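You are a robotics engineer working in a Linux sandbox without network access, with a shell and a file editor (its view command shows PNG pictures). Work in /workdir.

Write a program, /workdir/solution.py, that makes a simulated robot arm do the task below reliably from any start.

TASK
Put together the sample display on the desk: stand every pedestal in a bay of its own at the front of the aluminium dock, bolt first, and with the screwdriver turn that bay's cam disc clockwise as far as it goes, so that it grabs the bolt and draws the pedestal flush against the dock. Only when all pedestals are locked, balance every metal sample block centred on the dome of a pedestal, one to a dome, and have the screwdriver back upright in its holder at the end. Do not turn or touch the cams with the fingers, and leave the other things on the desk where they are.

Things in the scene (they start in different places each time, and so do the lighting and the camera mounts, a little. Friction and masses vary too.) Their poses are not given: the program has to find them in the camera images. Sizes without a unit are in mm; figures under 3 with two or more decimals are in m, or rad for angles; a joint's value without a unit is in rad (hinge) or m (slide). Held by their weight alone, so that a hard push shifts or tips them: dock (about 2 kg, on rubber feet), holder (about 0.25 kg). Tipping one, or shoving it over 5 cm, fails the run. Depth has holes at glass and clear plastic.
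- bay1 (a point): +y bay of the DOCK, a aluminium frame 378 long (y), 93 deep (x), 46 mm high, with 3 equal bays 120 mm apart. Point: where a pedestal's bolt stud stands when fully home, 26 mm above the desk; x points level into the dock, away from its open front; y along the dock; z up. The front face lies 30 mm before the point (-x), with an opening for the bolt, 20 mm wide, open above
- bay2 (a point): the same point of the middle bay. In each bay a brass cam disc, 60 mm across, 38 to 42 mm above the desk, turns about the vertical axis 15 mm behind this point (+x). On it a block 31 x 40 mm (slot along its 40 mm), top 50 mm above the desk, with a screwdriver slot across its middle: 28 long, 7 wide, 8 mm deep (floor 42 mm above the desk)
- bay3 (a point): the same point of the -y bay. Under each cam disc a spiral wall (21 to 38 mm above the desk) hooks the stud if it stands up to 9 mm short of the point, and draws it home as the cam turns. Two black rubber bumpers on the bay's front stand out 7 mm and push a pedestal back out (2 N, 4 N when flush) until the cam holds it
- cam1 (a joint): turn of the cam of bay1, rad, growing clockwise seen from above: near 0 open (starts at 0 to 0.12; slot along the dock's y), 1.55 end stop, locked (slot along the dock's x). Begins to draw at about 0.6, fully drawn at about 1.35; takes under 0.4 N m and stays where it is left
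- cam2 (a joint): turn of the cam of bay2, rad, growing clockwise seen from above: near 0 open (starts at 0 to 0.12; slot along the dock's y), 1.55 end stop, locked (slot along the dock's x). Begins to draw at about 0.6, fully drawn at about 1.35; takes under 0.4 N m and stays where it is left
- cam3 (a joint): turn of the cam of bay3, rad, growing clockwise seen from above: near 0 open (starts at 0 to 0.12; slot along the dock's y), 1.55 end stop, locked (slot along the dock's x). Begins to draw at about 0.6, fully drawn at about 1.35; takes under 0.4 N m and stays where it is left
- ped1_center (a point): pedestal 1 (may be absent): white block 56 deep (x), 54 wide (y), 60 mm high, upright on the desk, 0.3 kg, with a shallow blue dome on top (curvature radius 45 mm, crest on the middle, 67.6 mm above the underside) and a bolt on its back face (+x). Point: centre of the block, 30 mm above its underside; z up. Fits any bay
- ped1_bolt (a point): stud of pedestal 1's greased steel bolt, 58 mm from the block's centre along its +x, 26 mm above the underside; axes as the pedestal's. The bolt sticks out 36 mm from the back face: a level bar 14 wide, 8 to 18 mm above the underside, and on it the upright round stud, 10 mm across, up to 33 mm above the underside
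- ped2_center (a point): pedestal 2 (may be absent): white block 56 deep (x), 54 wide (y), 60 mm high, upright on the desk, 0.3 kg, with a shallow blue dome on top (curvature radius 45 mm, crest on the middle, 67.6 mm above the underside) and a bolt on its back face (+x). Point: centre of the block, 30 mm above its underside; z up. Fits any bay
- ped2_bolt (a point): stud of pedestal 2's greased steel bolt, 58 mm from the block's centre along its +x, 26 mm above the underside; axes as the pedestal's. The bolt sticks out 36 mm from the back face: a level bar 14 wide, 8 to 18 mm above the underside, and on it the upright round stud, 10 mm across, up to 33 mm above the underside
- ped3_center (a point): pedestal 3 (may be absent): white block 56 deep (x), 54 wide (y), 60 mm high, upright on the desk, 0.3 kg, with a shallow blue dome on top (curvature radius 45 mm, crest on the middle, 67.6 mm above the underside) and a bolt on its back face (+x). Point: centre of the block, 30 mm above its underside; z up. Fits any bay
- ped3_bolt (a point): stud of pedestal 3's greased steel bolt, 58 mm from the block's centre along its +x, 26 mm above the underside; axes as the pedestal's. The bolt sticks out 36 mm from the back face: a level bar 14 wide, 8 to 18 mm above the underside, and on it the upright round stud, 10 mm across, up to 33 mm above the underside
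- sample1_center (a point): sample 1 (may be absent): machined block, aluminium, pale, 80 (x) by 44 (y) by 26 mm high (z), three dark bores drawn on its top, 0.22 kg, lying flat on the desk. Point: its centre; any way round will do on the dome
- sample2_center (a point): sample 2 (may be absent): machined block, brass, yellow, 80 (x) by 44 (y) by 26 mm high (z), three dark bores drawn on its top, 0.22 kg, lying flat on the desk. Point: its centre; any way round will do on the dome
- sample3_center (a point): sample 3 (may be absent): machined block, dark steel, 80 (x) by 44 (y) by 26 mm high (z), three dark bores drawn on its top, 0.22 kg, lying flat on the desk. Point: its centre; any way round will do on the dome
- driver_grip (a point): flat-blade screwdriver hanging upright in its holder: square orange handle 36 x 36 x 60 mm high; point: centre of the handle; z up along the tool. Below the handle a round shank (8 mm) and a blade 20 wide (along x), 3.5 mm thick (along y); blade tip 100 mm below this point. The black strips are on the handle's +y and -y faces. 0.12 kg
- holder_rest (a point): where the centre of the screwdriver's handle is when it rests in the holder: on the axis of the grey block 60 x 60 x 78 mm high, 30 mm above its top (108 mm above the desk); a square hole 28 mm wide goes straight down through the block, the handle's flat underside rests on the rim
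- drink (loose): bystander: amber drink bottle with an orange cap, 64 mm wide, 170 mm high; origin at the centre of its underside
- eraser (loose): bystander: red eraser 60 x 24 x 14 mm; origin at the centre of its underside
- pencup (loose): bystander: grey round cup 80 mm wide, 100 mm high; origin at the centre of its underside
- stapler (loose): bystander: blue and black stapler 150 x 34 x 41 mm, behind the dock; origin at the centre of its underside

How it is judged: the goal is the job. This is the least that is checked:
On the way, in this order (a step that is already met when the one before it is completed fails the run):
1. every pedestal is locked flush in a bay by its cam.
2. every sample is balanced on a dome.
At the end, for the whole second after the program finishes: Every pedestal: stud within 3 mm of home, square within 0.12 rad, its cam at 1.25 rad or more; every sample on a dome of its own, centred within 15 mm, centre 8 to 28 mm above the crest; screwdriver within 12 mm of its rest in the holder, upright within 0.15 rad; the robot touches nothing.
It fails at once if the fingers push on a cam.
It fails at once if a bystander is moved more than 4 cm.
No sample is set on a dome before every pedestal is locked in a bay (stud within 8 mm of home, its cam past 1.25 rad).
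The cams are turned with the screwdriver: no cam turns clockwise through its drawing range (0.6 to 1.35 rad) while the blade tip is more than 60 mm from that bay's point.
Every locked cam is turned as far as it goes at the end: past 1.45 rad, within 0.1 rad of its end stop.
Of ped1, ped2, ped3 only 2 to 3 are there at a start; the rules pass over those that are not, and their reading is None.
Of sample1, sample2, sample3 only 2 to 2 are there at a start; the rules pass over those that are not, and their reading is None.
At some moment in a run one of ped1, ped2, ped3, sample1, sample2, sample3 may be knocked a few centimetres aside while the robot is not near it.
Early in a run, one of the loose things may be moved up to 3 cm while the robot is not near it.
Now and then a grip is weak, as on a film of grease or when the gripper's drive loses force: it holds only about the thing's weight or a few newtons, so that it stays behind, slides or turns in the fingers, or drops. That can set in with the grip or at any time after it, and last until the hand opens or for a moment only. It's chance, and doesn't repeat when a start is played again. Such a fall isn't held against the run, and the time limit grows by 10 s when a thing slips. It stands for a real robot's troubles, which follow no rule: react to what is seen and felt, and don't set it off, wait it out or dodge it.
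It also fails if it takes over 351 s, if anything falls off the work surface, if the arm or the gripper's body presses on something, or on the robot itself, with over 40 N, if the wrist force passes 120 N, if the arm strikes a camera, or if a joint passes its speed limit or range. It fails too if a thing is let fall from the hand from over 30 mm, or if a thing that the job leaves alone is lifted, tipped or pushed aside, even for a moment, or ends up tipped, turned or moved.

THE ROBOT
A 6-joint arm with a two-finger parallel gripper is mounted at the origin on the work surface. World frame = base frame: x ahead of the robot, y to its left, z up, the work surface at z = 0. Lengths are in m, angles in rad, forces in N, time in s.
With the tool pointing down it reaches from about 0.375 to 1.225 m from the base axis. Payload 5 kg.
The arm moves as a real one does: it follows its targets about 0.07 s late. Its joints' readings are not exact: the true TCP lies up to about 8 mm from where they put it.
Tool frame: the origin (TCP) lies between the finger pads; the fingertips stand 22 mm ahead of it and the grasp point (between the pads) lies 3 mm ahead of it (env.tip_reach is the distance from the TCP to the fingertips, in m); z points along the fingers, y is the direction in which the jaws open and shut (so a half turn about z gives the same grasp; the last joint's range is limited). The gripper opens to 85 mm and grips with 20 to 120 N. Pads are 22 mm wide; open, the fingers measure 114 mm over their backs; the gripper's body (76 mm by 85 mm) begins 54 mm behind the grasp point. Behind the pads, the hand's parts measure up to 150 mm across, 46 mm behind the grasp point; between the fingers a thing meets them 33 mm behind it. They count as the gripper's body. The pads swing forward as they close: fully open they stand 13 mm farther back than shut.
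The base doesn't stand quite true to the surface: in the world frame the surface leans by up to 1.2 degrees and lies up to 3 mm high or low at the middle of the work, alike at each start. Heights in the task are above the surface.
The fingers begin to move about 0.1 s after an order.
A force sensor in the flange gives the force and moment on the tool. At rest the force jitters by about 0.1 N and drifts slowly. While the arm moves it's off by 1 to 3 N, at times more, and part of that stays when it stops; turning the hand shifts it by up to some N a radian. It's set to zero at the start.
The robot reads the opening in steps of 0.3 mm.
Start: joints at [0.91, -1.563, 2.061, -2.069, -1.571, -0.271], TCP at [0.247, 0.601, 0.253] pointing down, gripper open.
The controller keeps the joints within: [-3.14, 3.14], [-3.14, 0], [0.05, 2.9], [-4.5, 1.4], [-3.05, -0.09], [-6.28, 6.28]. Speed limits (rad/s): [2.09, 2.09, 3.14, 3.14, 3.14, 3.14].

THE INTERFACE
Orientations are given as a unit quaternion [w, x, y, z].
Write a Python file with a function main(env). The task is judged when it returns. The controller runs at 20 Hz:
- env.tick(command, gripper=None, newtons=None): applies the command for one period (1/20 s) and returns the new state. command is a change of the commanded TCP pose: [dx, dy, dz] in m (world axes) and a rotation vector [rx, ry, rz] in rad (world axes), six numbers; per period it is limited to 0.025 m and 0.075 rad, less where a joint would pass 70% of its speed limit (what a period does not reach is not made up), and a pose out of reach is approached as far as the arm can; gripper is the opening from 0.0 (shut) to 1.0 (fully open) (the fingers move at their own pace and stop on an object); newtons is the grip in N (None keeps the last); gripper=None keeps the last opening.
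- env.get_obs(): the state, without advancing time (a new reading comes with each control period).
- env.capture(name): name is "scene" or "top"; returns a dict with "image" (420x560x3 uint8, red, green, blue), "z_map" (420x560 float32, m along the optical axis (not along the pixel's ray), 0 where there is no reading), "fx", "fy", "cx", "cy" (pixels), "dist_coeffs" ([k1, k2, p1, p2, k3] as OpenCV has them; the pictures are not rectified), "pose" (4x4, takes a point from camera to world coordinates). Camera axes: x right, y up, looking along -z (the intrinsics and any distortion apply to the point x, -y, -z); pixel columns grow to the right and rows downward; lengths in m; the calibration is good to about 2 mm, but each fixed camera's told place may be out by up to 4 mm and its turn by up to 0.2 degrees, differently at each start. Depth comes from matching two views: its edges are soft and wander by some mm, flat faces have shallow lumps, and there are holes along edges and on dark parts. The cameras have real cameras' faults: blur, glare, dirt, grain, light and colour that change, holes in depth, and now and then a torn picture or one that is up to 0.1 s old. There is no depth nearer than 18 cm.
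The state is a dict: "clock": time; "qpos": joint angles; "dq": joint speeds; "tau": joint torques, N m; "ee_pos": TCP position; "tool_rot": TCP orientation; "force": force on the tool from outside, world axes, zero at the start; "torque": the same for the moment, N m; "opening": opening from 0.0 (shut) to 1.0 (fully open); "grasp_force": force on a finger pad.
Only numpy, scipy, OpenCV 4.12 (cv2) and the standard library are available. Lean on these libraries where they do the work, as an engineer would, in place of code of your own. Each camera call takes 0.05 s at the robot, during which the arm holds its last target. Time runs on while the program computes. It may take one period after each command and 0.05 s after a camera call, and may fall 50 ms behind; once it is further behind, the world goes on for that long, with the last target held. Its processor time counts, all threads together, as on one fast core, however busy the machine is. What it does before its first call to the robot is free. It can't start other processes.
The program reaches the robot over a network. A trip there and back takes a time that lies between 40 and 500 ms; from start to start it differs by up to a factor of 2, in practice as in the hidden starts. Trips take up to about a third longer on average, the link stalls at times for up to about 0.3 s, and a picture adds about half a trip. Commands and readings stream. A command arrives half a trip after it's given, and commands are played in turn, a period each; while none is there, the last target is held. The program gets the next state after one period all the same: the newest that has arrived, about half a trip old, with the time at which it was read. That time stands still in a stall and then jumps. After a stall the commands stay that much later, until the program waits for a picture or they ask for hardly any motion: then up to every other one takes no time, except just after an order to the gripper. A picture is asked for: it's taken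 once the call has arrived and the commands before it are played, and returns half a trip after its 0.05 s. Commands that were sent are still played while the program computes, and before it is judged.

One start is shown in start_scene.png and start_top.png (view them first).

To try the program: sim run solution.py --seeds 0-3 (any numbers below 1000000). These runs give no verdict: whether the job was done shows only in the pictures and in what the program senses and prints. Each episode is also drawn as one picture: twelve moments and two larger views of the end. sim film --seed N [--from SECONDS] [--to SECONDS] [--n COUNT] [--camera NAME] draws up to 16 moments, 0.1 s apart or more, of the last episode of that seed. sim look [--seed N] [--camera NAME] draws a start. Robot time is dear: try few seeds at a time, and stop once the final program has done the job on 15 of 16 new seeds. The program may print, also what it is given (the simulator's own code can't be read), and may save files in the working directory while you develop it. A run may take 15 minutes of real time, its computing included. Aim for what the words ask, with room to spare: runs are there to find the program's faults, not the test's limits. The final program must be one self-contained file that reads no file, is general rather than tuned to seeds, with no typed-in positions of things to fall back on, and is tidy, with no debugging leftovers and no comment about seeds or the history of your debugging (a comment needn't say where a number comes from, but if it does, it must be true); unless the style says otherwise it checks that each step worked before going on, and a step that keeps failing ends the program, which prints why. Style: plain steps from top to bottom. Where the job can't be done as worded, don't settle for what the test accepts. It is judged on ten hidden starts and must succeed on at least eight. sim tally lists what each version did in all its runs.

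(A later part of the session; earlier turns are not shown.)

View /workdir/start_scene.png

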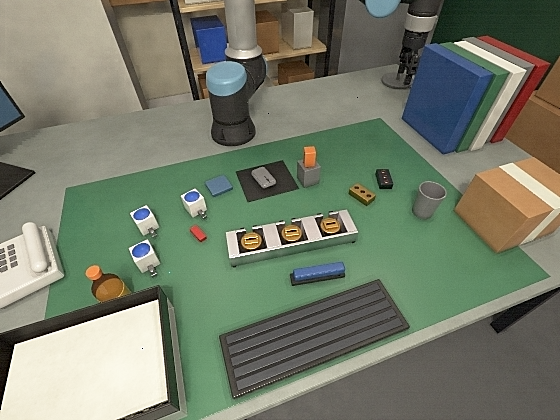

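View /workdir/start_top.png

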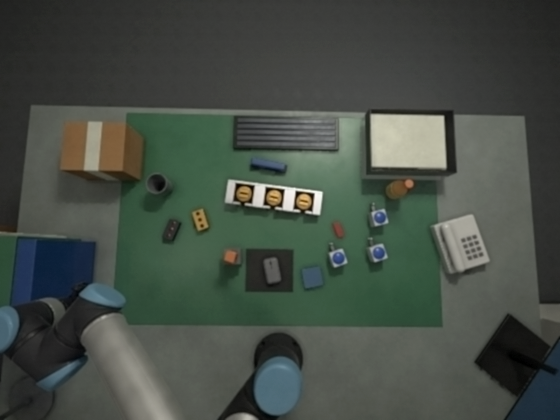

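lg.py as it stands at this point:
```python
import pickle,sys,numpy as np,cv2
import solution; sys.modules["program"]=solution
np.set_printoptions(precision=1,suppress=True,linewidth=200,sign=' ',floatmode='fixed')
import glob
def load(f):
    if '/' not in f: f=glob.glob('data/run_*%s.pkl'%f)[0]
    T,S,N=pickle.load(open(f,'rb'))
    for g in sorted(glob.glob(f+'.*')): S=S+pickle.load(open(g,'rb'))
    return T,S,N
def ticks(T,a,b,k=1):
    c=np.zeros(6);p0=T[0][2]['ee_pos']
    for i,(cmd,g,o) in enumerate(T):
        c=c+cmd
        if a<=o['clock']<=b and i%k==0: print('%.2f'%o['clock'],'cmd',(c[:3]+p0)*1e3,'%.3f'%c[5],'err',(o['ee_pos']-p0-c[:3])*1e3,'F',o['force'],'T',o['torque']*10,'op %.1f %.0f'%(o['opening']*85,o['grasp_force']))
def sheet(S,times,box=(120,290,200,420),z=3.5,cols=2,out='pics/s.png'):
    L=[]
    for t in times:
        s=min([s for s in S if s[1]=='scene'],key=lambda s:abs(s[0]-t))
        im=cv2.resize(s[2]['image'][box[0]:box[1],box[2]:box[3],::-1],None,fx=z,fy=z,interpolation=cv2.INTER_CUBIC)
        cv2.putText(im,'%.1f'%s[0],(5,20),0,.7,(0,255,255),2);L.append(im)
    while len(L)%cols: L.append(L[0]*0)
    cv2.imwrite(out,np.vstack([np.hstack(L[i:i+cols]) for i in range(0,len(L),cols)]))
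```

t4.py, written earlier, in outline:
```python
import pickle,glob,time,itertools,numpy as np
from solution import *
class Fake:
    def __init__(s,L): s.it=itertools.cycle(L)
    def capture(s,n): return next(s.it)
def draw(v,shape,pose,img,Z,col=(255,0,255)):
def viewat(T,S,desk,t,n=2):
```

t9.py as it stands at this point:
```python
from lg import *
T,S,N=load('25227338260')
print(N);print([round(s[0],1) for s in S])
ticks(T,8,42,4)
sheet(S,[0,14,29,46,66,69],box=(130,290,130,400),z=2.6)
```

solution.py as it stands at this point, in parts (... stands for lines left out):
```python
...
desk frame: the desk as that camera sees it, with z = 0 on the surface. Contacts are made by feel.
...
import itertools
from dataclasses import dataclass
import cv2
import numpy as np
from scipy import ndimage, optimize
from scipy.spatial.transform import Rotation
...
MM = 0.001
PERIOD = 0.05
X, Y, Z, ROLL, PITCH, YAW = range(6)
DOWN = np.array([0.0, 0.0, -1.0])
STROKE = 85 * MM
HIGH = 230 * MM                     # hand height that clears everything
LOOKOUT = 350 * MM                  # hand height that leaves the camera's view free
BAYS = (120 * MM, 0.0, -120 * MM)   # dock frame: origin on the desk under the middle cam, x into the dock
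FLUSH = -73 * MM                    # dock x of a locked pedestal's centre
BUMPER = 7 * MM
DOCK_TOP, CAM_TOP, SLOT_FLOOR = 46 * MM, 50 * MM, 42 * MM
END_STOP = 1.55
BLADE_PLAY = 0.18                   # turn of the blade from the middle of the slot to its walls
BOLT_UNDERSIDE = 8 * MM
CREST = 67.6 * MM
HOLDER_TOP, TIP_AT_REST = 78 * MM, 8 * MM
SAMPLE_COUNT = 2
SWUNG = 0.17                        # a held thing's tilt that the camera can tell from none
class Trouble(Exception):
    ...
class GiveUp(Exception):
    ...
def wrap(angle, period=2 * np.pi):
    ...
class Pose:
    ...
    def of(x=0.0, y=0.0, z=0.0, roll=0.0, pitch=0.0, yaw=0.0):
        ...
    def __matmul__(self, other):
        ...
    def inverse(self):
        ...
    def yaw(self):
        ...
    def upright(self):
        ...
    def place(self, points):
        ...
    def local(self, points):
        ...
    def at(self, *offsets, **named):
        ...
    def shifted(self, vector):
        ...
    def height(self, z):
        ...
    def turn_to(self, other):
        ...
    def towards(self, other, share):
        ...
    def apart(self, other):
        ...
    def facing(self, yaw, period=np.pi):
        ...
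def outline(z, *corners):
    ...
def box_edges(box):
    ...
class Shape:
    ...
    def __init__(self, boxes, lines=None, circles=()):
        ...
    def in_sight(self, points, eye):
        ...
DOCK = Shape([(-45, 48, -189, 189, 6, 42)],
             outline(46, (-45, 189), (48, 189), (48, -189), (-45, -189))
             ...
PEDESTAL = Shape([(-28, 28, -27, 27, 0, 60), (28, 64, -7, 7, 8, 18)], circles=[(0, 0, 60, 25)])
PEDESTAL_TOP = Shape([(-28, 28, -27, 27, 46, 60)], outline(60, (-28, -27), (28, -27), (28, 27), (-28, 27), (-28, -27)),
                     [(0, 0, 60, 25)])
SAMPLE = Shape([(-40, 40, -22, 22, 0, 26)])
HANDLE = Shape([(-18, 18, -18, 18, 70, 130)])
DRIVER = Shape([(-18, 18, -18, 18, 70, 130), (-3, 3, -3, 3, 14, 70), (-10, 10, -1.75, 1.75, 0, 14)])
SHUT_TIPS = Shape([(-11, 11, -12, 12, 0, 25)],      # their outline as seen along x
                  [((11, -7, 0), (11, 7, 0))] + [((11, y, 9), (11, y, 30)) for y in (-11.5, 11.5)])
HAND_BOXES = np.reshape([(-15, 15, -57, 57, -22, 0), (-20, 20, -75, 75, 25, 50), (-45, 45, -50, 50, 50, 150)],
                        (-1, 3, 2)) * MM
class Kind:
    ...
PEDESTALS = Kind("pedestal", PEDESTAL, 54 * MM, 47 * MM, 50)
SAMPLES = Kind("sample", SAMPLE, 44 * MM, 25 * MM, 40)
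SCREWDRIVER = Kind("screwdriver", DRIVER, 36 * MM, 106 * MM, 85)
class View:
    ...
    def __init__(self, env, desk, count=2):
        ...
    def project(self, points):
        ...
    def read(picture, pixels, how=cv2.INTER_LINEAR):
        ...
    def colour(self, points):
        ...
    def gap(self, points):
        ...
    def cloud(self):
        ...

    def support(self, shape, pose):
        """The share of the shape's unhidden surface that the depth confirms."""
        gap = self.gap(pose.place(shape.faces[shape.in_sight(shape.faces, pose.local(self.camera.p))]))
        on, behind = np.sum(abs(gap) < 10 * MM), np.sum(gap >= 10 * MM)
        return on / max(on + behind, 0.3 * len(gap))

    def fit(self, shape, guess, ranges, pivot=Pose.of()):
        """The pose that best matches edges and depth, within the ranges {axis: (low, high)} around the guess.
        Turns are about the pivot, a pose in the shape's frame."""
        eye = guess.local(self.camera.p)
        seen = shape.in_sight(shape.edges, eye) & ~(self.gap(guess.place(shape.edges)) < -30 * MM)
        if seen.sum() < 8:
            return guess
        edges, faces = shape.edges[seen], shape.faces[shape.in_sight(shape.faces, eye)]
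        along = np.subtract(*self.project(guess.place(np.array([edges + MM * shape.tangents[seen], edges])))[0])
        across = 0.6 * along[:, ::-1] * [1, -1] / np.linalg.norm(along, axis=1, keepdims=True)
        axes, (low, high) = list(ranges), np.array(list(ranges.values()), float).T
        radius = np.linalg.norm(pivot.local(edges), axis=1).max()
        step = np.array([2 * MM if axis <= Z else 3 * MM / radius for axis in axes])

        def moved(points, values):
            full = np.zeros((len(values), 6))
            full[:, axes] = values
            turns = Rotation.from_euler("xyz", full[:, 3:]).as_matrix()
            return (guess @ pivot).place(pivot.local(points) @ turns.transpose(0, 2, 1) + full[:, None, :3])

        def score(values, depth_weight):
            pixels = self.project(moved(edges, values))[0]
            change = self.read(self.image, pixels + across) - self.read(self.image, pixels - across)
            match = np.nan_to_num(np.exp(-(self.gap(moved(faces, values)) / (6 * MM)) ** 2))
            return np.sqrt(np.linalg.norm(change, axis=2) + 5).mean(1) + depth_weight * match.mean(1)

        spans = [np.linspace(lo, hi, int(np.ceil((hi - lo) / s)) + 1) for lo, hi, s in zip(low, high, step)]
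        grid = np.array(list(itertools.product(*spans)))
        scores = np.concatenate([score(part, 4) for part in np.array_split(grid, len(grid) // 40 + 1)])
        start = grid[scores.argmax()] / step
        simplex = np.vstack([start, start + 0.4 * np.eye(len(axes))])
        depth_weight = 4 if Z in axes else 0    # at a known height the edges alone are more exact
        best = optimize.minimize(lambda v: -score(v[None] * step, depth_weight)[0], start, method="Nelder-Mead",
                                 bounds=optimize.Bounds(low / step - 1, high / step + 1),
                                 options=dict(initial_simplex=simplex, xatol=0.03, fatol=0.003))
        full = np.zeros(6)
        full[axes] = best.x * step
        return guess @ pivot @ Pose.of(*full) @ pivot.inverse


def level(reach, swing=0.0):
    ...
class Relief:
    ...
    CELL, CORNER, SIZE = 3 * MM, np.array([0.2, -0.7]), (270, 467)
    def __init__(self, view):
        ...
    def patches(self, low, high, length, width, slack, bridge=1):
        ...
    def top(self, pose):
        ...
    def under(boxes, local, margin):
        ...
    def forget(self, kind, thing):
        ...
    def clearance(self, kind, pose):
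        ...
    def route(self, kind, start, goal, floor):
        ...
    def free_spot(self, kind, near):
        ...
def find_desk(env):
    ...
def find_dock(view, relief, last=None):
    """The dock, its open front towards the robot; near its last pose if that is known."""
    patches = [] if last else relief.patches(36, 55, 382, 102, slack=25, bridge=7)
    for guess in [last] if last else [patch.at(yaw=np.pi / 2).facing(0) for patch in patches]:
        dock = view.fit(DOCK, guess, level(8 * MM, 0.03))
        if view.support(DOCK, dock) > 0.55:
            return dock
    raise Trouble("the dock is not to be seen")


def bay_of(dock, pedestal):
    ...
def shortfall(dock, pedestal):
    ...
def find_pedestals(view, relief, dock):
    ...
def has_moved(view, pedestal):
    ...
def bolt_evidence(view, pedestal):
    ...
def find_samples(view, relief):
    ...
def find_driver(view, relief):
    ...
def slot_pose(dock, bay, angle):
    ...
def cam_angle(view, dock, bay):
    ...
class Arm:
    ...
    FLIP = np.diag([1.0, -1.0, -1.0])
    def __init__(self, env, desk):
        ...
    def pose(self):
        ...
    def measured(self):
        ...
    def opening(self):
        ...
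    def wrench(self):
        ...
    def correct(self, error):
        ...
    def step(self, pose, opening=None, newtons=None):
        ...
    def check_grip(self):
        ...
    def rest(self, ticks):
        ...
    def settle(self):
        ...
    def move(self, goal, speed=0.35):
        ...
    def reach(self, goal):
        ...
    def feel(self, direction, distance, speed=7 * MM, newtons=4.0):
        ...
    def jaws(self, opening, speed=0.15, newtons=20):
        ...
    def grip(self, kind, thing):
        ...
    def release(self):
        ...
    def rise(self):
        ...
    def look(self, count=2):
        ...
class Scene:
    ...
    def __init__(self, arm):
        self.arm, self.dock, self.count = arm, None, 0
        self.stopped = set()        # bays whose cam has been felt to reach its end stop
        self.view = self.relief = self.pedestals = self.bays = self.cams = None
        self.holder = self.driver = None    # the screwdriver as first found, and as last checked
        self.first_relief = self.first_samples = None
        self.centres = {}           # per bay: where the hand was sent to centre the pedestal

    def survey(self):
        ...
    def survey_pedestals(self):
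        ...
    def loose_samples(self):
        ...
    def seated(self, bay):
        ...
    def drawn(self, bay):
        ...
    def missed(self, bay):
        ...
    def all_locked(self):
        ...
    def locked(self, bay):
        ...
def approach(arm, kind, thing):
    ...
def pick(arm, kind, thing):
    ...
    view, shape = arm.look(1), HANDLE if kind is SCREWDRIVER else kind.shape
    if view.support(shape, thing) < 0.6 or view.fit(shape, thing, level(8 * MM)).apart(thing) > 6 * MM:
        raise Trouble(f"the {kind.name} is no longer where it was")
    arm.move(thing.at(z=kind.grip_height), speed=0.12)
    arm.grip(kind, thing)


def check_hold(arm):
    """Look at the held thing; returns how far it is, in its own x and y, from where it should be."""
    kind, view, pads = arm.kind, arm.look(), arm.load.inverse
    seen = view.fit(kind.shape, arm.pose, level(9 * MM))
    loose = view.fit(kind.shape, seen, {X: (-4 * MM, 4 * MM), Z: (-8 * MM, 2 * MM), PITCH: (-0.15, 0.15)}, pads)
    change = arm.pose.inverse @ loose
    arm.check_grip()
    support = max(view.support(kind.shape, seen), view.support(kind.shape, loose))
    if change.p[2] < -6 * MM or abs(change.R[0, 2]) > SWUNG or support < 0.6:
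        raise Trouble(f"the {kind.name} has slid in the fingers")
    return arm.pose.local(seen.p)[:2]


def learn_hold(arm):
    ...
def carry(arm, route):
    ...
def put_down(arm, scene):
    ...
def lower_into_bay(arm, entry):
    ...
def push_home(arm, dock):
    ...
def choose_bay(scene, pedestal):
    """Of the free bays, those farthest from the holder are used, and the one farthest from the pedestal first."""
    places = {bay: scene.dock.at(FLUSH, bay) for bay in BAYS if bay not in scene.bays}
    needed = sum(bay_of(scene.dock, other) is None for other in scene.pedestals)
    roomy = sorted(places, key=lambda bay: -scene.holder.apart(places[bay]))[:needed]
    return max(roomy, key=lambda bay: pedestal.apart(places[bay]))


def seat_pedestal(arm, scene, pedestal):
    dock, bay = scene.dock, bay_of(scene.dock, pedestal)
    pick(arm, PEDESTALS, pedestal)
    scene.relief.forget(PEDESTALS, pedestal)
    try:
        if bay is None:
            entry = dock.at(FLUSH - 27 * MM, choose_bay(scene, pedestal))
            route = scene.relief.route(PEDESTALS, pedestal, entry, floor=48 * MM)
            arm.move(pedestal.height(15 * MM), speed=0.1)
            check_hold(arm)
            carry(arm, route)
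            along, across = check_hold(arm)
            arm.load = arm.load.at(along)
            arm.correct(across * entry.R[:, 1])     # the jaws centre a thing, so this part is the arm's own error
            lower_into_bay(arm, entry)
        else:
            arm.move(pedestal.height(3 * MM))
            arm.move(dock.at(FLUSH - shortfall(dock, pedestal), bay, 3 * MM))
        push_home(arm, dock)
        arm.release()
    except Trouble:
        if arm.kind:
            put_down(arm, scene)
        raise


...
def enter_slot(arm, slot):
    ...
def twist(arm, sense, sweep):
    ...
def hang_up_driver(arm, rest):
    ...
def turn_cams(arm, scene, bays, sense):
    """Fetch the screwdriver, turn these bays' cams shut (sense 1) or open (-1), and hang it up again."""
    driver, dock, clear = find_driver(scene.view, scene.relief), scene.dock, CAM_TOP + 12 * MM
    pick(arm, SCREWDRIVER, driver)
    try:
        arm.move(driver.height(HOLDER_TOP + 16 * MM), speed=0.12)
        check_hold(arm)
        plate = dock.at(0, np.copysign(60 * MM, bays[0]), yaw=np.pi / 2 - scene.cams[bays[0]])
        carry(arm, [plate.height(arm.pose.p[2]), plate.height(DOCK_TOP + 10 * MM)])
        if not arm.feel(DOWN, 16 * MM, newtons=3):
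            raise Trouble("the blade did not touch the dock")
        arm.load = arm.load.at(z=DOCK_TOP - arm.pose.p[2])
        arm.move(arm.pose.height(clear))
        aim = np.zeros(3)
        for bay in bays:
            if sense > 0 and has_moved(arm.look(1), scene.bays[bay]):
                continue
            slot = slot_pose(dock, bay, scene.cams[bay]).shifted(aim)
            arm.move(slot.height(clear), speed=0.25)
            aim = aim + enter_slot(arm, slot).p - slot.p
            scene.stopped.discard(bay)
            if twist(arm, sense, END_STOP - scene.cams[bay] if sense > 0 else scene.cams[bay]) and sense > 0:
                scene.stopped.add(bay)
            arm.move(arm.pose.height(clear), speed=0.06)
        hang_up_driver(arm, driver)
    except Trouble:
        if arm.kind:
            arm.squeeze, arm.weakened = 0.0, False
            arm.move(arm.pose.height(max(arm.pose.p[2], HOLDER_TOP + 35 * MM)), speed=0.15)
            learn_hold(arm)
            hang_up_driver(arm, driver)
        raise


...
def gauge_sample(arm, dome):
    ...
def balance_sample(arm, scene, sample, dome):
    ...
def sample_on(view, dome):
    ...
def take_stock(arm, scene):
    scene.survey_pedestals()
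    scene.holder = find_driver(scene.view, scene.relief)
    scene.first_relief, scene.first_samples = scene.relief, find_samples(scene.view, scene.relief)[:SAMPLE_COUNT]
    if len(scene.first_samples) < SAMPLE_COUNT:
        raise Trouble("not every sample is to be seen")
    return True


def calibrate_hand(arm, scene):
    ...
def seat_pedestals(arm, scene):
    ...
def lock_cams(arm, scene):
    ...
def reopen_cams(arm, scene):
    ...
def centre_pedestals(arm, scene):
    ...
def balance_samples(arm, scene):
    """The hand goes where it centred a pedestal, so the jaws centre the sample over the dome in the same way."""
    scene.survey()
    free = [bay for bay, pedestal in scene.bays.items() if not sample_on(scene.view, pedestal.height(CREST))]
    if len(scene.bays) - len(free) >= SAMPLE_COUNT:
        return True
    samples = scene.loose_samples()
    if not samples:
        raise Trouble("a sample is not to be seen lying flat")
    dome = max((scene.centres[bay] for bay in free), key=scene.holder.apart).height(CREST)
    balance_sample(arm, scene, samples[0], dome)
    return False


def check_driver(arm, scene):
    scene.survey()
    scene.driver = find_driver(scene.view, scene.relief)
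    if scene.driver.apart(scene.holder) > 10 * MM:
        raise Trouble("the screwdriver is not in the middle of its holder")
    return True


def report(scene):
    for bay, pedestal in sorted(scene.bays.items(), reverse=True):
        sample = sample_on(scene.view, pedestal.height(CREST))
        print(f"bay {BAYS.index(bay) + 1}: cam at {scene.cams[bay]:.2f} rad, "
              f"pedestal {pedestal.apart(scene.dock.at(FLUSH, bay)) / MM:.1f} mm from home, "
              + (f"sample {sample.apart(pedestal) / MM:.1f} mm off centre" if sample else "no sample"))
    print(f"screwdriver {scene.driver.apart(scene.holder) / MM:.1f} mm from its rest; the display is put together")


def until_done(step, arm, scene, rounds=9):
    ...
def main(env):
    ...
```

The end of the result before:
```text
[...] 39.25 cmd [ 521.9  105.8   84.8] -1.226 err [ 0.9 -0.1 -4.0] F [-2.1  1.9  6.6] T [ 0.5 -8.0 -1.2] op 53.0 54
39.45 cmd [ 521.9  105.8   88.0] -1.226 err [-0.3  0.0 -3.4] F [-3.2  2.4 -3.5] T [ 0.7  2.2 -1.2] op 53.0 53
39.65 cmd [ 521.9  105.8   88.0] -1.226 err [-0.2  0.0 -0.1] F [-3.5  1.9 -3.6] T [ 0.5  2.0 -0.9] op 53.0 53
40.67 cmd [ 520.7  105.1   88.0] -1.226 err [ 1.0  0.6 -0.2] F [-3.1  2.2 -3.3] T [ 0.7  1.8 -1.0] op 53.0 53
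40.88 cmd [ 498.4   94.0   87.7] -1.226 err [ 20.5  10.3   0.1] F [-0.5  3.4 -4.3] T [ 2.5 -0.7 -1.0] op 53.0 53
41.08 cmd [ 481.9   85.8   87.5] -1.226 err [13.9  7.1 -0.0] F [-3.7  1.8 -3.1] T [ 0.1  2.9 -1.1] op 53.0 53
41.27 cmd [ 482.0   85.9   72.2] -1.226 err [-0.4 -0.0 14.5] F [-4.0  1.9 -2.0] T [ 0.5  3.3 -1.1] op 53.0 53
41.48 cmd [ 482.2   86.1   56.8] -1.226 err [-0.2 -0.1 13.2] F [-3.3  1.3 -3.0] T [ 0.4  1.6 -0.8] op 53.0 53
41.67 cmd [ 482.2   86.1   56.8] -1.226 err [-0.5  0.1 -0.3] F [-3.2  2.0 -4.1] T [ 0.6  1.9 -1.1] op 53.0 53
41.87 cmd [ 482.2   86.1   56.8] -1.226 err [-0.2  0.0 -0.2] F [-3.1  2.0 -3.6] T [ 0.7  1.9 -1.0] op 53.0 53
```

```bash
cd /workdir; cat > t9.py <<E
from lg import *
from t4 import *
T,S,N=load('25227338260')
desk=find_desk(Fake([s[2] for s in S[:3]]))
v=View(Fake([s[2] for s in S[3:6]]),desk,3); r=Relief(v); d=find_dock(v,r); print(d.p*1e3,d.yaw, v.support(DOCK,d))
print([(p.p*1e3,round(p.yaw,3)) for p in find_pedestals(v,r,d)])
L=[tile(v,d.p,[(DOCK,d,(255,0,255))],Z=6,w=85,h=40)]
cv2.imwrite('pics/o.png',L[0])
v,h=viewat(T,S,desk,7.6,3); print('hand',h.p*1e3); 
e=h.at(z=-.022); s=v.fit(SHUT_TIPS,e.height(.035+0.003),level(.014)); print(s.p*1e3-e.p*1e3)
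L=[tile(v,s.p,[(SHUT_TIPS,s,(255,0,255))],Z=8,w=25,h=25)]
for t in (27.8,56.1):
  v,h=viewat(T,S,desk,t); print('hand',d.local(h.p)*1e3, h.yaw-d.yaw)
  g=h.at(z=-.047); s=v.fit(PEDESTAL,g,{**level(.012),Z:(-.006,.006)}); print(d.local(s.p)*1e3)
  L.append(tile(v,s.p+[.03,0,.01],[(PEDESTAL,s,(255,0,255))],Z=8,w=25,h=25))
cv2.imwrite('pics/z.png',np.hstack(L))
E
python3 t9.py
```

View /workdir/pics/o.png

View /workdir/pics/z.png

```text
[621.3  -5.0   0.0] -0.04499913430924021 0.7996515679442509
[(array([ 528.0, -371.6,    0.0]), np.float64(0.211)), (array([ 388.7, -356.8,    0.0]), np.float64(0.488)), (array([ 387.7, -240.6,    0.0]), np.float64(0.361))]
hand [521.4  -0.5  57.0]
[ 5.4  6.7  3.0]
hand [-104.7  112.6   93.5] 0.00010316923967963049
[-102.4  120.7   48.4]
hand [-104.5 -127.9   93.5] 0.0004372467106962055
[-100.3 -122.9   48.9]
```

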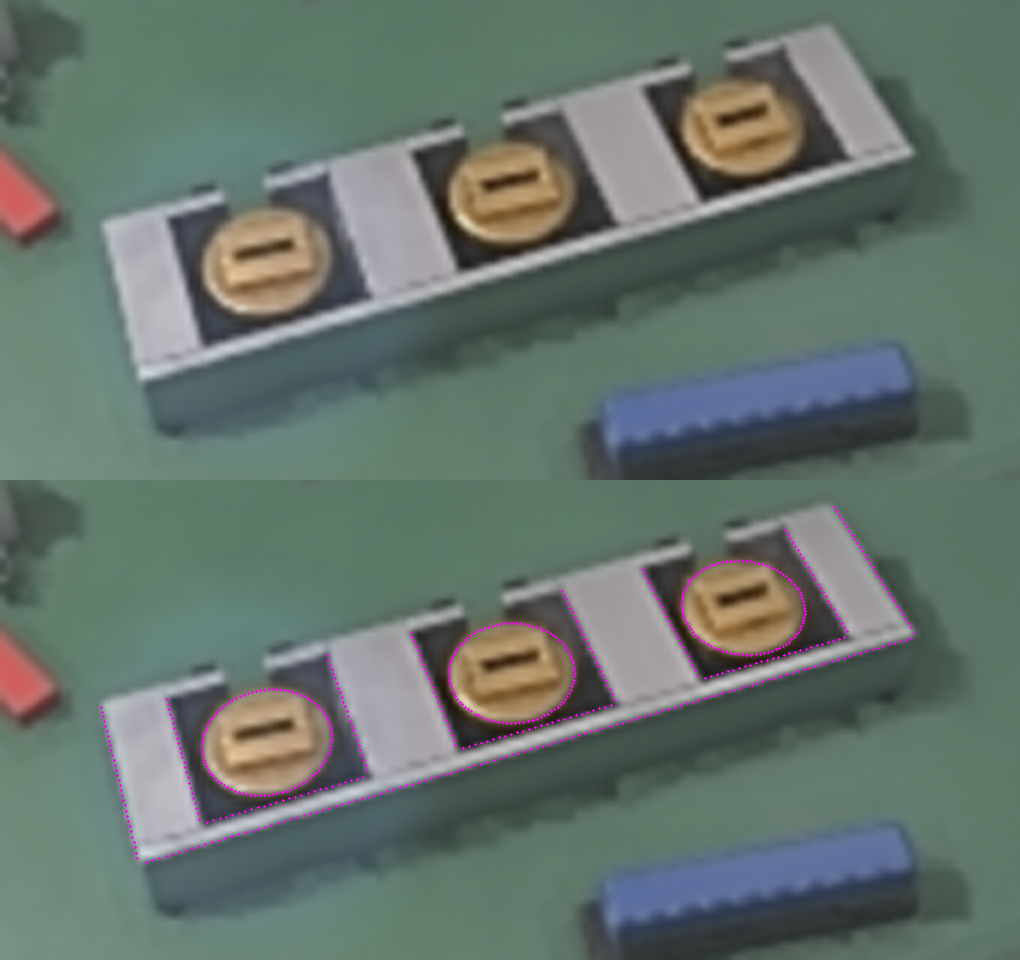

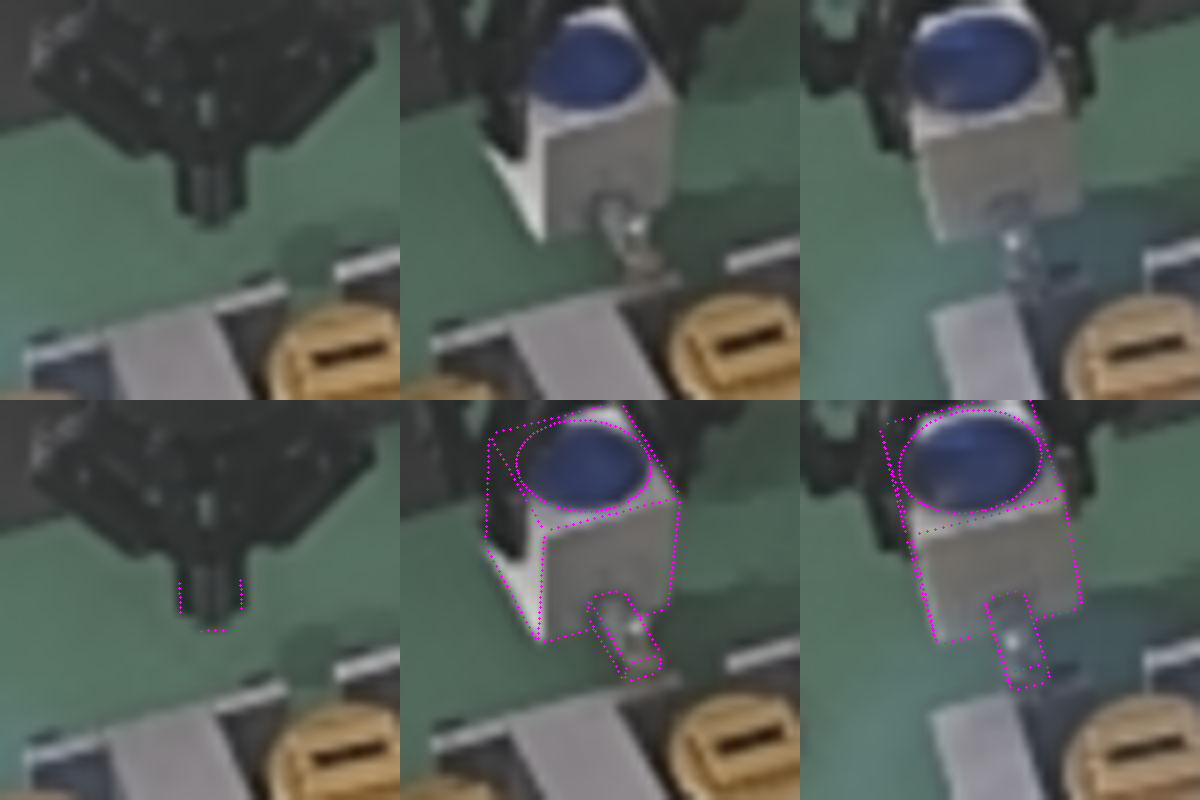

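```bash
cd /workdir; cat > t9.py <<E
from lg import *
from t4 import *
T,S,N=load('25227338260')
desk=find_desk(Fake([s[2] for s in S[:3]]))
last=None
for i in (3,6,9,19):
  v=View(Fake([s[2] for s in S[i:i+3]]),desk,3); r=Relief(v); t=time.process_time(); d=find_dock(v,r); t=time.process_time()-t; last=find_dock(v,r,last); print(S[i][0],d.p*1e3,round(d.yaw,3), v.support(DOCK,d),'|',last.p*1e3,v.support(DOCK,last),t)
E
python3 t9.py; cat data/log_10-17.txt
```

```text
1.7833 [621.3  -5.0   0.0] -0.045 0.7996515679442509 | [621.3  -5.0   0.0] 0.7996515679442509 0.12165356299999996
7.3833 [ 622.0   24.4    0.0] -0.044 0.7973856209150327 | [620.5  -4.7   0.0] 0.745674740484429 0.13409248100000015
17.3167 [ 622.0   24.3    0.0] -0.044 0.7810457516339869 | [620.4  -4.9   0.0] 0.7443868739205527 0.1287262079999998
47.1833 [ 622.0   24.3    0.0] -0.044 0.7987012987012987 | [620.4  -4.9   0.0] 0.7512953367875648 0.10373029500000008
seed 10: ran (193.63 s, 5.44 s of it while the program computed)
  peaks (forces smoothed over 0.04 s; joint_speed as a share of its limit): {'wrist_N': 30.39, 'joint_speed': 0.39}
  printed:
    31.2   !! grasp force 53.27183783054352 33.961631655693054 53.28026932084309
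    37.2 seat_pedestals: the grip on the pedestal weakened
    192.0 bay 2: cam at 1.54 rad, pedestal 0.5 mm from home, sample 0.4 mm off centre
    192.0 bay 3: cam at 1.54 rad, pedestal 0.6 mm from home, sample 1.0 mm off centre
    192.0 screwdriver 1.3 mm from its rest; the display is put together
    /workdir/data/run_24798674703.pkl 80 shots
seed 11: ran (214.98 s, 4.83 s of it while the program computed)
  peaks (forces smoothed over 0.04 s; joint_speed as a share of its limit): {'wrist_N': 33.05, 'joint_speed': 0.39}
  printed:
    213.3 bay 1: cam at 1.56 rad, pedestal 1.1 mm from home, no sample
    213.3 bay 2: cam at 1.56 rad, pedestal 0.7 mm from home, sample 0.6 mm off centre
    213.4 bay 3: cam at 1.55 rad, pedestal 0.4 mm from home, sample 2.8 mm off centre
    213.4 screwdriver 0.3 mm from its rest; the display is put together
    /workdir/data/run_24851880751.pkl 79 shots
seed 12: ran (171.42 s, 5.41 s of it while the program computed)
  peaks (forces smoothed over 0.04 s; joint_speed as a share of its limit): {'wrist_N': 31.68, 'joint_speed': 0.39}
  printed:
    16.6 seat_pedestals: only 1 of 2 pedestals are to be seen standing
    169.9 bay 2: cam at 1.54 rad, pedestal 1.3 mm from home, sample 0.3 mm off centre
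    169.9 bay 3: cam at 1.55 rad, pedestal 0.8 mm from home, sample 1.2 mm off centre
    169.9 screwdriver 0.8 mm from its rest; the display is put together
    /workdir/data/run_24756199780.pkl 73 shots
seed 13: ran (253.25 s, 5.69 s of it while the program computed)
  peaks (forces smoothed over 0.04 s; joint_speed as a share of its limit): {'wrist_N': 30.27, 'joint_speed': 0.44}
  printed:
    83.4   !! grasp force 52.171361446380615 37.81827986240387 53.28026932084309
    90.5 seat_pedestals: the grip on the pedestal weakened
    205.1 balance_samples: a poor grip on a sample: 44 mm, 14 N
    251.3 bay 1: cam at 1.56 rad, pedestal 0.7 mm from home, no sample
    251.3 bay 2: cam at 1.55 rad, pedestal 1.0 mm from home, sample 1.7 mm off centre
    251.4 bay 3: cam at 1.56 rad, pedestal 1.1 mm from home, sample 1.6 mm off centre
    251.4 screwdriver 0.7 mm from its rest; the display is put together
    /workdir/data/run_24927975962.pkl 95 shots
seed 14: ran (217.22 s, 5.0 s of it while the program computed)
  peaks (forces smoothed over 0.04 s; joint_speed as a share of its limit): {'wrist_N': 28.59, 'joint_speed': 0.4}
  printed:
    215.2 bay 1: cam at 1.57 rad, pedestal 1.6 mm from home, no sample
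    215.2 bay 2: cam at 1.55 rad, pedestal 1.0 mm from home, sample 1.1 mm off centre
    215.2 bay 3: cam at 1.56 rad, pedestal 1.1 mm from home, sample 1.1 mm off centre
    215.2 screwdriver 3.2 mm from its rest; the display is put together
    /workdir/data/run_25145038398.pkl 79 shots
seed 15: ran (232.17 s, 5.4 s of it while the program computed)
  peaks (forces smoothed over 0.04 s; joint_speed as a share of its limit): {'wrist_N': 29.9, 'joint_speed': 0.48}
  printed:
    47.3 seat_pedestals: a poor grip on a pedestal: 54 mm, 10 N
    230.5 bay 1: cam at 1.55 rad, pedestal 1.0 mm from home, no sample
    230.5 bay 2: cam at 1.54 rad, pedestal 0.7 mm from home, sample 1.4 mm off centre
    230.5 bay 3: cam at 1.55 rad, pedestal 0.7 mm from home, sample 0.4 mm off centre
    230.5 screwdriver 0.4 mm from its rest; the display is put together
    /workdir/data/run_25201996388.pkl 83 shots
seed 16: ran (259.0 s, 6.95 s of it while the program computed)
  peaks (forces smoothed over 0.04 s; joint_speed as a share of its limit): {'wrist_N': 38.36, 'joint_speed': 0.47}
  printed:
    45.4 seat_pedestals: the bolt does not go into the opening
    71.5 seat_pedestals: the bolt does not go into the opening
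    98.8 seat_pedestals: the bolt does not go into the opening
    124.8 seat_pedestals: the bolt does not go into the opening
    151.7 seat_pedestals: the bolt does not go into the opening
    177.3 seat_pedestals: the bolt does not go into the opening
    204.2 seat_pedestals: the bolt does not go into the opening
    230.3 seat_pedestals: the bolt does not go into the opening
    257.2 seat_pedestals: the bolt does not go into the opening
    257.2 Gave up: seat_pedestals keeps failing: the bolt does not go into the opening
    /workdir/data/run_25227338260.pkl 99 shots
seed 17: ran (192.37 s, 4.74 s of it while the program computed)
  peaks (forces smoothed over 0.04 s; joint_speed as a share of its limit): {'wrist_N': 30.06, 'joint_speed': 0.41}
  printed:
    27.6 seat_pedestals: a poor grip on a pedestal: 54 mm, 19 N
    190.8 bay 2: cam at 1.56 rad, pedestal 0.8 mm from home, sample 0.5 mm off centre
    190.8 bay 3: cam at 1.56 rad, pedestal 1.0 mm from home, sample 1.6 mm off centre
    190.8 screwdriver 2.3 mm from its rest; the display is put together
    /workdir/data/run_25255037071.pkl 74 shots
seed 10 drawn, picture: /workdir/pics/film_31_10.png
seed 11 drawn, picture: /workdir/pics/film_31_11.png
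seed 12 drawn, picture: /workdir/pics/film_31_12.png
seed 13 drawn, picture: /workdir/pics/film_31_13.png
seed 14 drawn, picture: /workdir/pics/film_31_14.png
seed 15 drawn, picture: /workdir/pics/film_31_15.png
seed 16 drawn, picture: /workdir/pics/film_31_16.png
seed 17 drawn, picture: /workdir/pics/film_31_17.png
8 run
```

```bash
cd /workdir; cp solution.py v4.py; python3 - <<'E'
s=open('solution.py').read()
def rep(a,b):
    global s
    assert s.count(a)==1,a
    s=s.replace(a,b)
rep('''    def fit(self, shape, guess, ranges, pivot=Pose.of()):''','''    def visible_edges(self, shape, pose):
        """The shape's edge points that are in sight, and for each a short step across its edge, in pixels."""
        seen = shape.in_sight(shape.edges, pose.local(self.camera.p)) & ~(self.gap(pose.place(shape.edges)) < -30 * MM)
        edges = shape.edges[seen]
        along = np.subtract(*self.project(pose.place(np.array([edges + MM * shape.tangents[seen], edges])))[0])
        return edges, 0.6 * along[:, ::-1] * [1, -1] / np.linalg.norm(along, axis=1, keepdims=True)

    def contrast(self, points, across):
        """How strongly the colour changes across these edge points."""
        pixels = self.project(points)[0]
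        change = self.read(self.image, pixels + across) - self.read(self.image, pixels - across)
        return np.sqrt(np.linalg.norm(change, axis=-1) + 5).mean(-1)

    def edge_match(self, shape, pose):
        edges, across = self.visible_edges(shape, pose)
        return self.contrast(pose.place(edges), across)

    def fit(self, shape, guess, ranges, pivot=Pose.of()):''')
rep('''        eye = guess.local(self.camera.p)
        seen = shape.in_sight(shape.edges, eye) & ~(self.gap(guess.place(shape.edges)) < -30 * MM)
        if seen.sum() < 8:
            return guess
        edges, faces = shape.edges[seen], shape.faces[shape.in_sight(shape.faces, eye)]
        along = np.subtract(*self.project(guess.place(np.array([edges + MM * shape.tangents[seen], edges])))[0])
        across = 0.6 * along[:, ::-1] * [1, -1] / np.linalg.norm(along, axis=1, keepdims=True)
''','''        edges, across = self.visible_edges(shape, guess)
        if len(edges) < 8:
            return guess
        faces = shape.faces[shape.in_sight(shape.faces, guess.local(self.camera.p))]
''')
rep('''            pixels = self.project(moved(edges, values))[0]
            change = self.read(self.image, pixels + across) - self.read(self.image, pixels - across)
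''','')
rep('''np.sqrt(np.linalg.norm(change, axis=2) + 5).mean(1) + depth''','''self.contrast(moved(edges, values), across) + depth''')
rep('''    """The dock, its open front towards the robot; near its last pose if that is known."""
    patches = [] if last else relief.patches(36, 55, 382, 102, slack=25, bridge=7)
    for guess in [last] if last else [patch.at(yaw=np.pi / 2).facing(0) for patch in patches]:
        dock = view.fit(DOCK, guess, level(8 * MM, 0.03))
        if view.support(DOCK, dock) > 0.55:
            return dock
    raise Trouble("the dock is not to be seen")
''','''    """The dock, its open front towards the robot. It may have been moved, so its last pose is one guess of several."""
    guesses = [patch.at(yaw=np.pi / 2).facing(0) for patch in relief.patches(36, 55, 382, 102, slack=25, bridge=7)]
    fits = [view.fit(DOCK, guess, level(8 * MM, 0.03)) for guess in guesses + ([last] if last else [])]
    fits = [dock for dock in fits if view.support(DOCK, dock) > 0.55]
    if not fits:
        raise Trouble("the dock is not to be seen")
    return max(fits, key=lambda dock: view.edge_match(DOCK, dock))
''')
rep('''        self.holder = self.driver = None    # the screwdriver as first found, and as last checked
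''','''        self.driver = self.rest = None      # the screwdriver as last seen, and as it hung when first fetched
''')
rep('''-scene.holder.apart(places[bay])''','''-scene.driver.apart(places[bay])''')
rep('''    scene.holder = find_driver(scene.view, scene.relief)''','''    scene.driver = find_driver(scene.view, scene.relief)''')
rep('key=scene.holder.apart','key=scene.driver.apart')
rep('if scene.driver.apart(scene.holder) >','if scene.driver.apart(scene.rest) >')
rep('{scene.driver.apart(scene.holder) /','{scene.driver.apart(scene.rest) /')
rep('''    pick(arm, SCREWDRIVER, driver)
''','''    pick(arm, SCREWDRIVER, driver)
    scene.rest = scene.rest or driver
''')
rep('''def check_hold(arm):
    """Look at the held thing; returns how far it is, in its own x and y, from where it should be."""
    kind, view, pads = arm.kind, arm.look(), arm.load.inverse''','''def check_hold(arm, view=None):
    """Look at the held thing; returns how far it is, in its own x and y, from where it should be."""
    kind, view, pads = arm.kind, view or arm.look(), arm.load.inverse''')
rep('''            entry = dock.at(FLUSH - 27 * MM, choose_bay(scene, pedestal))
            route = scene.relief.route(PEDESTALS, pedestal, entry, floor=48 * MM)''','''            entry = Pose.of(FLUSH - 27 * MM, choose_bay(scene, pedestal))
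            route = scene.relief.route(PEDESTALS, pedestal, dock @ entry, floor=48 * MM)''')
rep('''            along, across = check_hold(arm)
            arm.load = arm.load.at(along)
            arm.correct(across * entry.R[:, 1])     # the jaws centre a thing, so this part is the arm's own error
            lower_into_bay(arm, entry)''','''            view = arm.look()
            along, across = check_hold(arm, view)
            arm.load = arm.load.at(along)
            arm.correct(across * dock.R[:, 1])      # the jaws centre a thing, so this part is the arm's own error
            dock = find_dock(view, Relief(view), dock)
            lower_into_bay(arm, dock @ entry)''')
open('solution.py','w').write(s)
E
grep -n holder solution.py | grep scene; awk 'length>120' solution.py
cat > t9.py <<E
from lg import *
from t4 import *
import sys
for f in '25227338260 24798674703 24851880751 24756199780 24927975962 25145038398 25201996388 25255037071'.split():
  T,S,N=load(f)
  desk=find_desk(Fake([s[2] for s in S[:3]]))
  groups=[]
  for s in S[3:]:
    if groups and s[0]-groups[-1][-1][0]<.9: groups[-1].append(s)
    else: groups.append([s])
  last=None;o=[];first=None
  for g in groups:
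    if len(g)<2: continue
    v=View(Fake([s[2] for s in g]),desk,len(g)); r=Relief(v)
    try: last=find_dock(v,r,last)
    except Trouble: o.append('%d:X'%g[0][0]); continue
    first=first or last; d=first.local(last.p)*1e3
    try: dr=find_driver(v,r).p*1e3; dr='[%d,%d]'%(dr[0],dr[1]) if g[0][0]<45 else ''
    except Trouble: dr=''
    o.append('%d(%d):%.1f,%.1f,%.0f/%.1f%s'%(g[0][0],len(g),d[0],d[1],(last.yaw-first.yaw)*1e3,v.edge_match(DOCK,last),dr))
  print(f,' '.join(o),'\n')
E
python3 t9.py
```

```text
25227338260 1(3):0.0,0.0,0/10.4[422,184] 7(3):-0.6,29.4,1/9.8[425,185] 17(3):-0.6,29.4,1/10.0[422,184] 23(2):-0.6,29.4,1/10.1[422,184] 27(2):-0.6,29.4,1/9.6 39(2):-0.6,29.4,1/9.6 47(3):-0.6,29.4,1/9.7 53(2):-0.6,29.4,1/9.9 55(2):-0.6,29.4,1/9.4 66(2):-0.6,29.4,1/9.5 73(3):-0.6,29.4,1/9.9 79(2):-0.6,29.4,1/9.9 82(2):-0.6,29.4,1/10.0 93(2):-0.6,29.4,1/9.9 100(3):-0.6,29.4,1/10.2 106(2):-0.6,29.4,1/9.8 109(2):-0.6,29.4,1/9.9 119(2):-0.6,29.4,1/9.6 126(3):-0.6,29.4,1/10.0 132(2):-0.6,29.4,1/9.9 135(2):-0.6,29.4,1/9.6 146(2):-0.6,29.4,1/9.1 153(3):-0.6,29.4,1/10.3 159(2):-0.6,29.4,1/9.9 161(2):-0.6,29.4,1/9.9 172(2):-0.6,29.4,1/9.6 178(3):-0.6,29.4,1/10.0 184(2):-0.6,29.4,1/9.9 187(2):-0.6,29.4,1/9.3 198(2):-0.6,29.4,1/9.8 205(3):-0.6,29.4,1/9.8 211(2):-0.6,29.4,1/9.9 214(2):-0.6,29.4,1/9.8 225(2):-0.6,29.4,1/9.4 231(3):-0.6,29.4,1/10.0 237(2):-0.6,29.4,1/9.9 240(2):-0.6,29.4,1/9.8 252(2):-0.6,29.4,1/9.5 

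24798674703 1(3):0.0,0.0,0/13.3[390,183] 7(3):0.2,-0.0,1/12.0[390,183] 19(3):0.0,0.1,-0/12.9[390,183] 25(2):0.1,0.1,-0/12.9[575,-423] 29(2):0.1,0.1,-0/12.1[390,183] 32(2):0.1,0.0,0/12.0[390,183] 38(3):-0.9,-6.2,8/13.2[390,183] 44(2):-0.7,-6.5,9/12.1[390,183] 46(2):-0.9,-6.2,9/12.7 56(3):-0.9,-6.2,9/13.1 62(2):-0.9,-6.2,8/12.9 66(2):-0.7,-6.3,10/12.0 77(6):-0.9,-6.3,8/13.1 85(2):-0.8,-6.3,9/12.4 129(9):-0.8,-6.3,9/12.5 144(6):-0.9,-6.2,9/13.0 153(2):-0.9,-6.2,9/13.3 158(2):-0.9,-6.2,9/12.5 168(3):-0.9,-6.2,9/12.9 175(2):-0.6,-6.3,10/12.5 180(2):-0.7,-6.3,9/11.9 190(6):-0.7,-6.3,9/12.8 

24851880751 1(3):0.0,0.0,0/12.5[394,177] 7(3):0.1,0.1,-0/11.7[395,178] 19(3):0.1,-0.0,1/12.9[394,177] 25(2):0.1,0.0,2/12.0[394,178] 29(2):0.1,-0.0,-0/12.1 40(3):0.0,-0.0,0/12.9[394,177] 48(2):0.0,-0.0,0/12.9 52(2):0.1,0.1,-0/11.7 63(3):0.1,-0.0,1/13.0 70(2):0.2,0.1,1/12.5 73(2):0.3,0.2,0/11.1 83(6):0.0,-0.0,1/12.8 92(2):0.0,-0.0,1/12.6 145(9):0.1,0.0,0/12.6 165(6):0.2,-0.0,1/12.8 174(2):0.2,-0.0,1/12.6 179(2):0.5,0.1,1/11.0 189(3):0.3,0.0,1/12.5 196(2):0.3,0.0,1/12.4 200(2):0.4,0.1,-0/11.5 211(6):0.2,0.0,1/12.5 

24756199780 1(3):0.0,0.0,0/11.1[386,179] 7(3):0.0,-0.0,-0/10.7[386,180] 16(6):0.0,-0.0,-0/10.9[386,180] 23(2):0.0,-0.0,-0/11.1[386,180] 26(2):0.0,-0.0,-0/10.8[386,180] 36(3):0.0,-0.0,-0/11.2[386,179] 43(2):0.1,-0.1,1/11.0[386,180] 47(2):0.1,-0.1,1/10.7 57(6):0.0,0.0,1/10.8 66(2):0.0,-0.0,0/10.8 109(9):0.0,-0.0,0/11.3 124(6):0.1,-0.0,1/11.3 132(2):0.1,0.0,0/10.6 135(2):0.1,-0.0,1/11.1 146(3):0.1,-0.0,1/10.9 153(2):0.1,-0.0,1/11.3 157(2):0.1,-0.0,1/11.1 168(6):0.1,-0.0,0/11.1 

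24927975962 1(3):0.0,0.0,0/13.4[402,177] 7(3):0.0,-0.0,1/13.2[402,178] 18(3):0.0,-0.0,1/13.4[402,177] 25(2):0.0,-0.0,1/13.4[402,177] 29(2):0.0,-0.0,1/13.2 39(3):0.0,-0.0,1/13.3[402,177] 47(2):0.0,-0.0,1/13.4 51(2):0.0,-0.0,1/13.2 62(3):0.0,-0.0,1/13.4 74(3):0.1,0.1,-0/13.3 82(2):0.2,0.1,-1/13.3 85(2):0.2,0.1,-1/13.3 92(3):0.2,0.1,-1/13.3 98(2):0.2,0.1,-1/13.2 99(2):0.2,0.1,-1/13.3 110(6):0.2,0.1,-1/13.4 118(2):0.2,0.1,-1/13.1 176(9):0.2,0.1,-1/13.5 195(6):0.2,0.1,-1/13.7 206(3):0.3,0.1,-0/13.4 212(2):0.3,0.1,-1/13.5 216(2):0.3,0.1,-1/13.3 227(3):0.3,0.1,-1/13.7 234(2):0.3,0.1,-1/13.7 238(2):0.3,0.1,-1/13.2 249(6):0.3,0.1,-1/13.6 

25145038398 1(3):0.0,0.0,0/10.0[415,221] 7(3):0.0,0.0,0/9.7[416,223] 17(3):0.0,0.0,0/10.2[414,222] 23(2):0.0,0.0,0/10.3[415,223] 27(2):0.0,0.0,0/10.0[415,221] 37(3):0.0,0.0,0/10.3[414,221] 45(2):-0.1,0.0,-0/10.3 48(2):-0.1,0.1,0/10.3 58(3):-0.1,0.1,0/10.4 65(2):-0.1,0.1,0/10.2 68(2):-0.0,0.0,0/10.4 78(6):-0.0,0.0,1/10.2 88(2):0.0,0.0,0/10.0 148(9):-0.0,0.1,1/10.5 167(6):-0.0,0.1,1/10.3 176(2):-0.0,0.1,1/9.9 181(2):-0.0,0.1,1/10.0 191(3):-0.0,0.1,1/10.5 198(2):-0.0,0.1,1/10.4 203(2):-0.0,0.1,1/10.2 213(6):-0.0,0.1,1/10.3 

25201996388 1(3):0.0,0.0,0/10.8[395,182] 7(3):0.0,0.0,0/10.6[393,183] 17(3):0.0,0.0,0/10.9[395,182] 24(2):0.0,0.0,0/11.0[395,183] 28(2):0.0,-0.0,-0/10.5[394,180] 38(3):0.0,-0.0,0/10.9[395,182] 48(3):0.0,-0.0,0/10.9 54(2):0.0,-0.0,0/11.0 58(2):0.0,-0.0,0/10.6 68(3):0.0,-0.0,0/11.2 76(2):0.0,-0.0,0/11.1 79(2):0.0,-0.0,0/10.5 89(6):0.0,-0.0,0/11.2 97(2):0.0,-0.0,0/11.2 166(9):0.0,-0.0,0/11.0 185(6):0.0,-0.0,0/11.1 193(2):0.0,-0.0,0/11.0 197(2):0.0,-0.0,0/10.7 207(3):0.0,-0.0,0/10.9 215(2):0.0,-0.0,0/10.7 219(2):0.0,-0.0,0/10.4 228(6):0.0,-0.0,0/11.0 

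25255037071 1(3):0.0,0.0,0/13.4[390,204] 7(3):0.0,-0.0,0/12.9[389,205] 19(3):0.0,-0.0,0/13.4[389,204] 29(3):0.0,-0.0,0/13.1[389,205] 35(2):-0.0,-0.0,0/13.3[389,204] 38(2):-0.0,-0.0,0/12.9[388,205] 49(3):-0.0,-0.0,0/13.3 57(2):-0.0,-0.0,0/13.3 60(2):-0.0,-0.0,0/13.3 70(6):-0.0,-0.0,0/13.5 80(2):-0.0,-0.0,0/13.4 125(9):-0.0,-0.0,0/13.4 141(3):-0.0,-0.0,0/13.4 143(3):-0.0,-0.0,0/13.2 151(2):-0.0,-0.0,0/13.7 156(2):0.0,0.1,1/13.2 166(3):0.2,0.0,2/13.3 174(2):0.2,0.0,2/13.8 178(2):0.2,0.0,2/12.7 188(6):0.2,0.0,2/13.4
```

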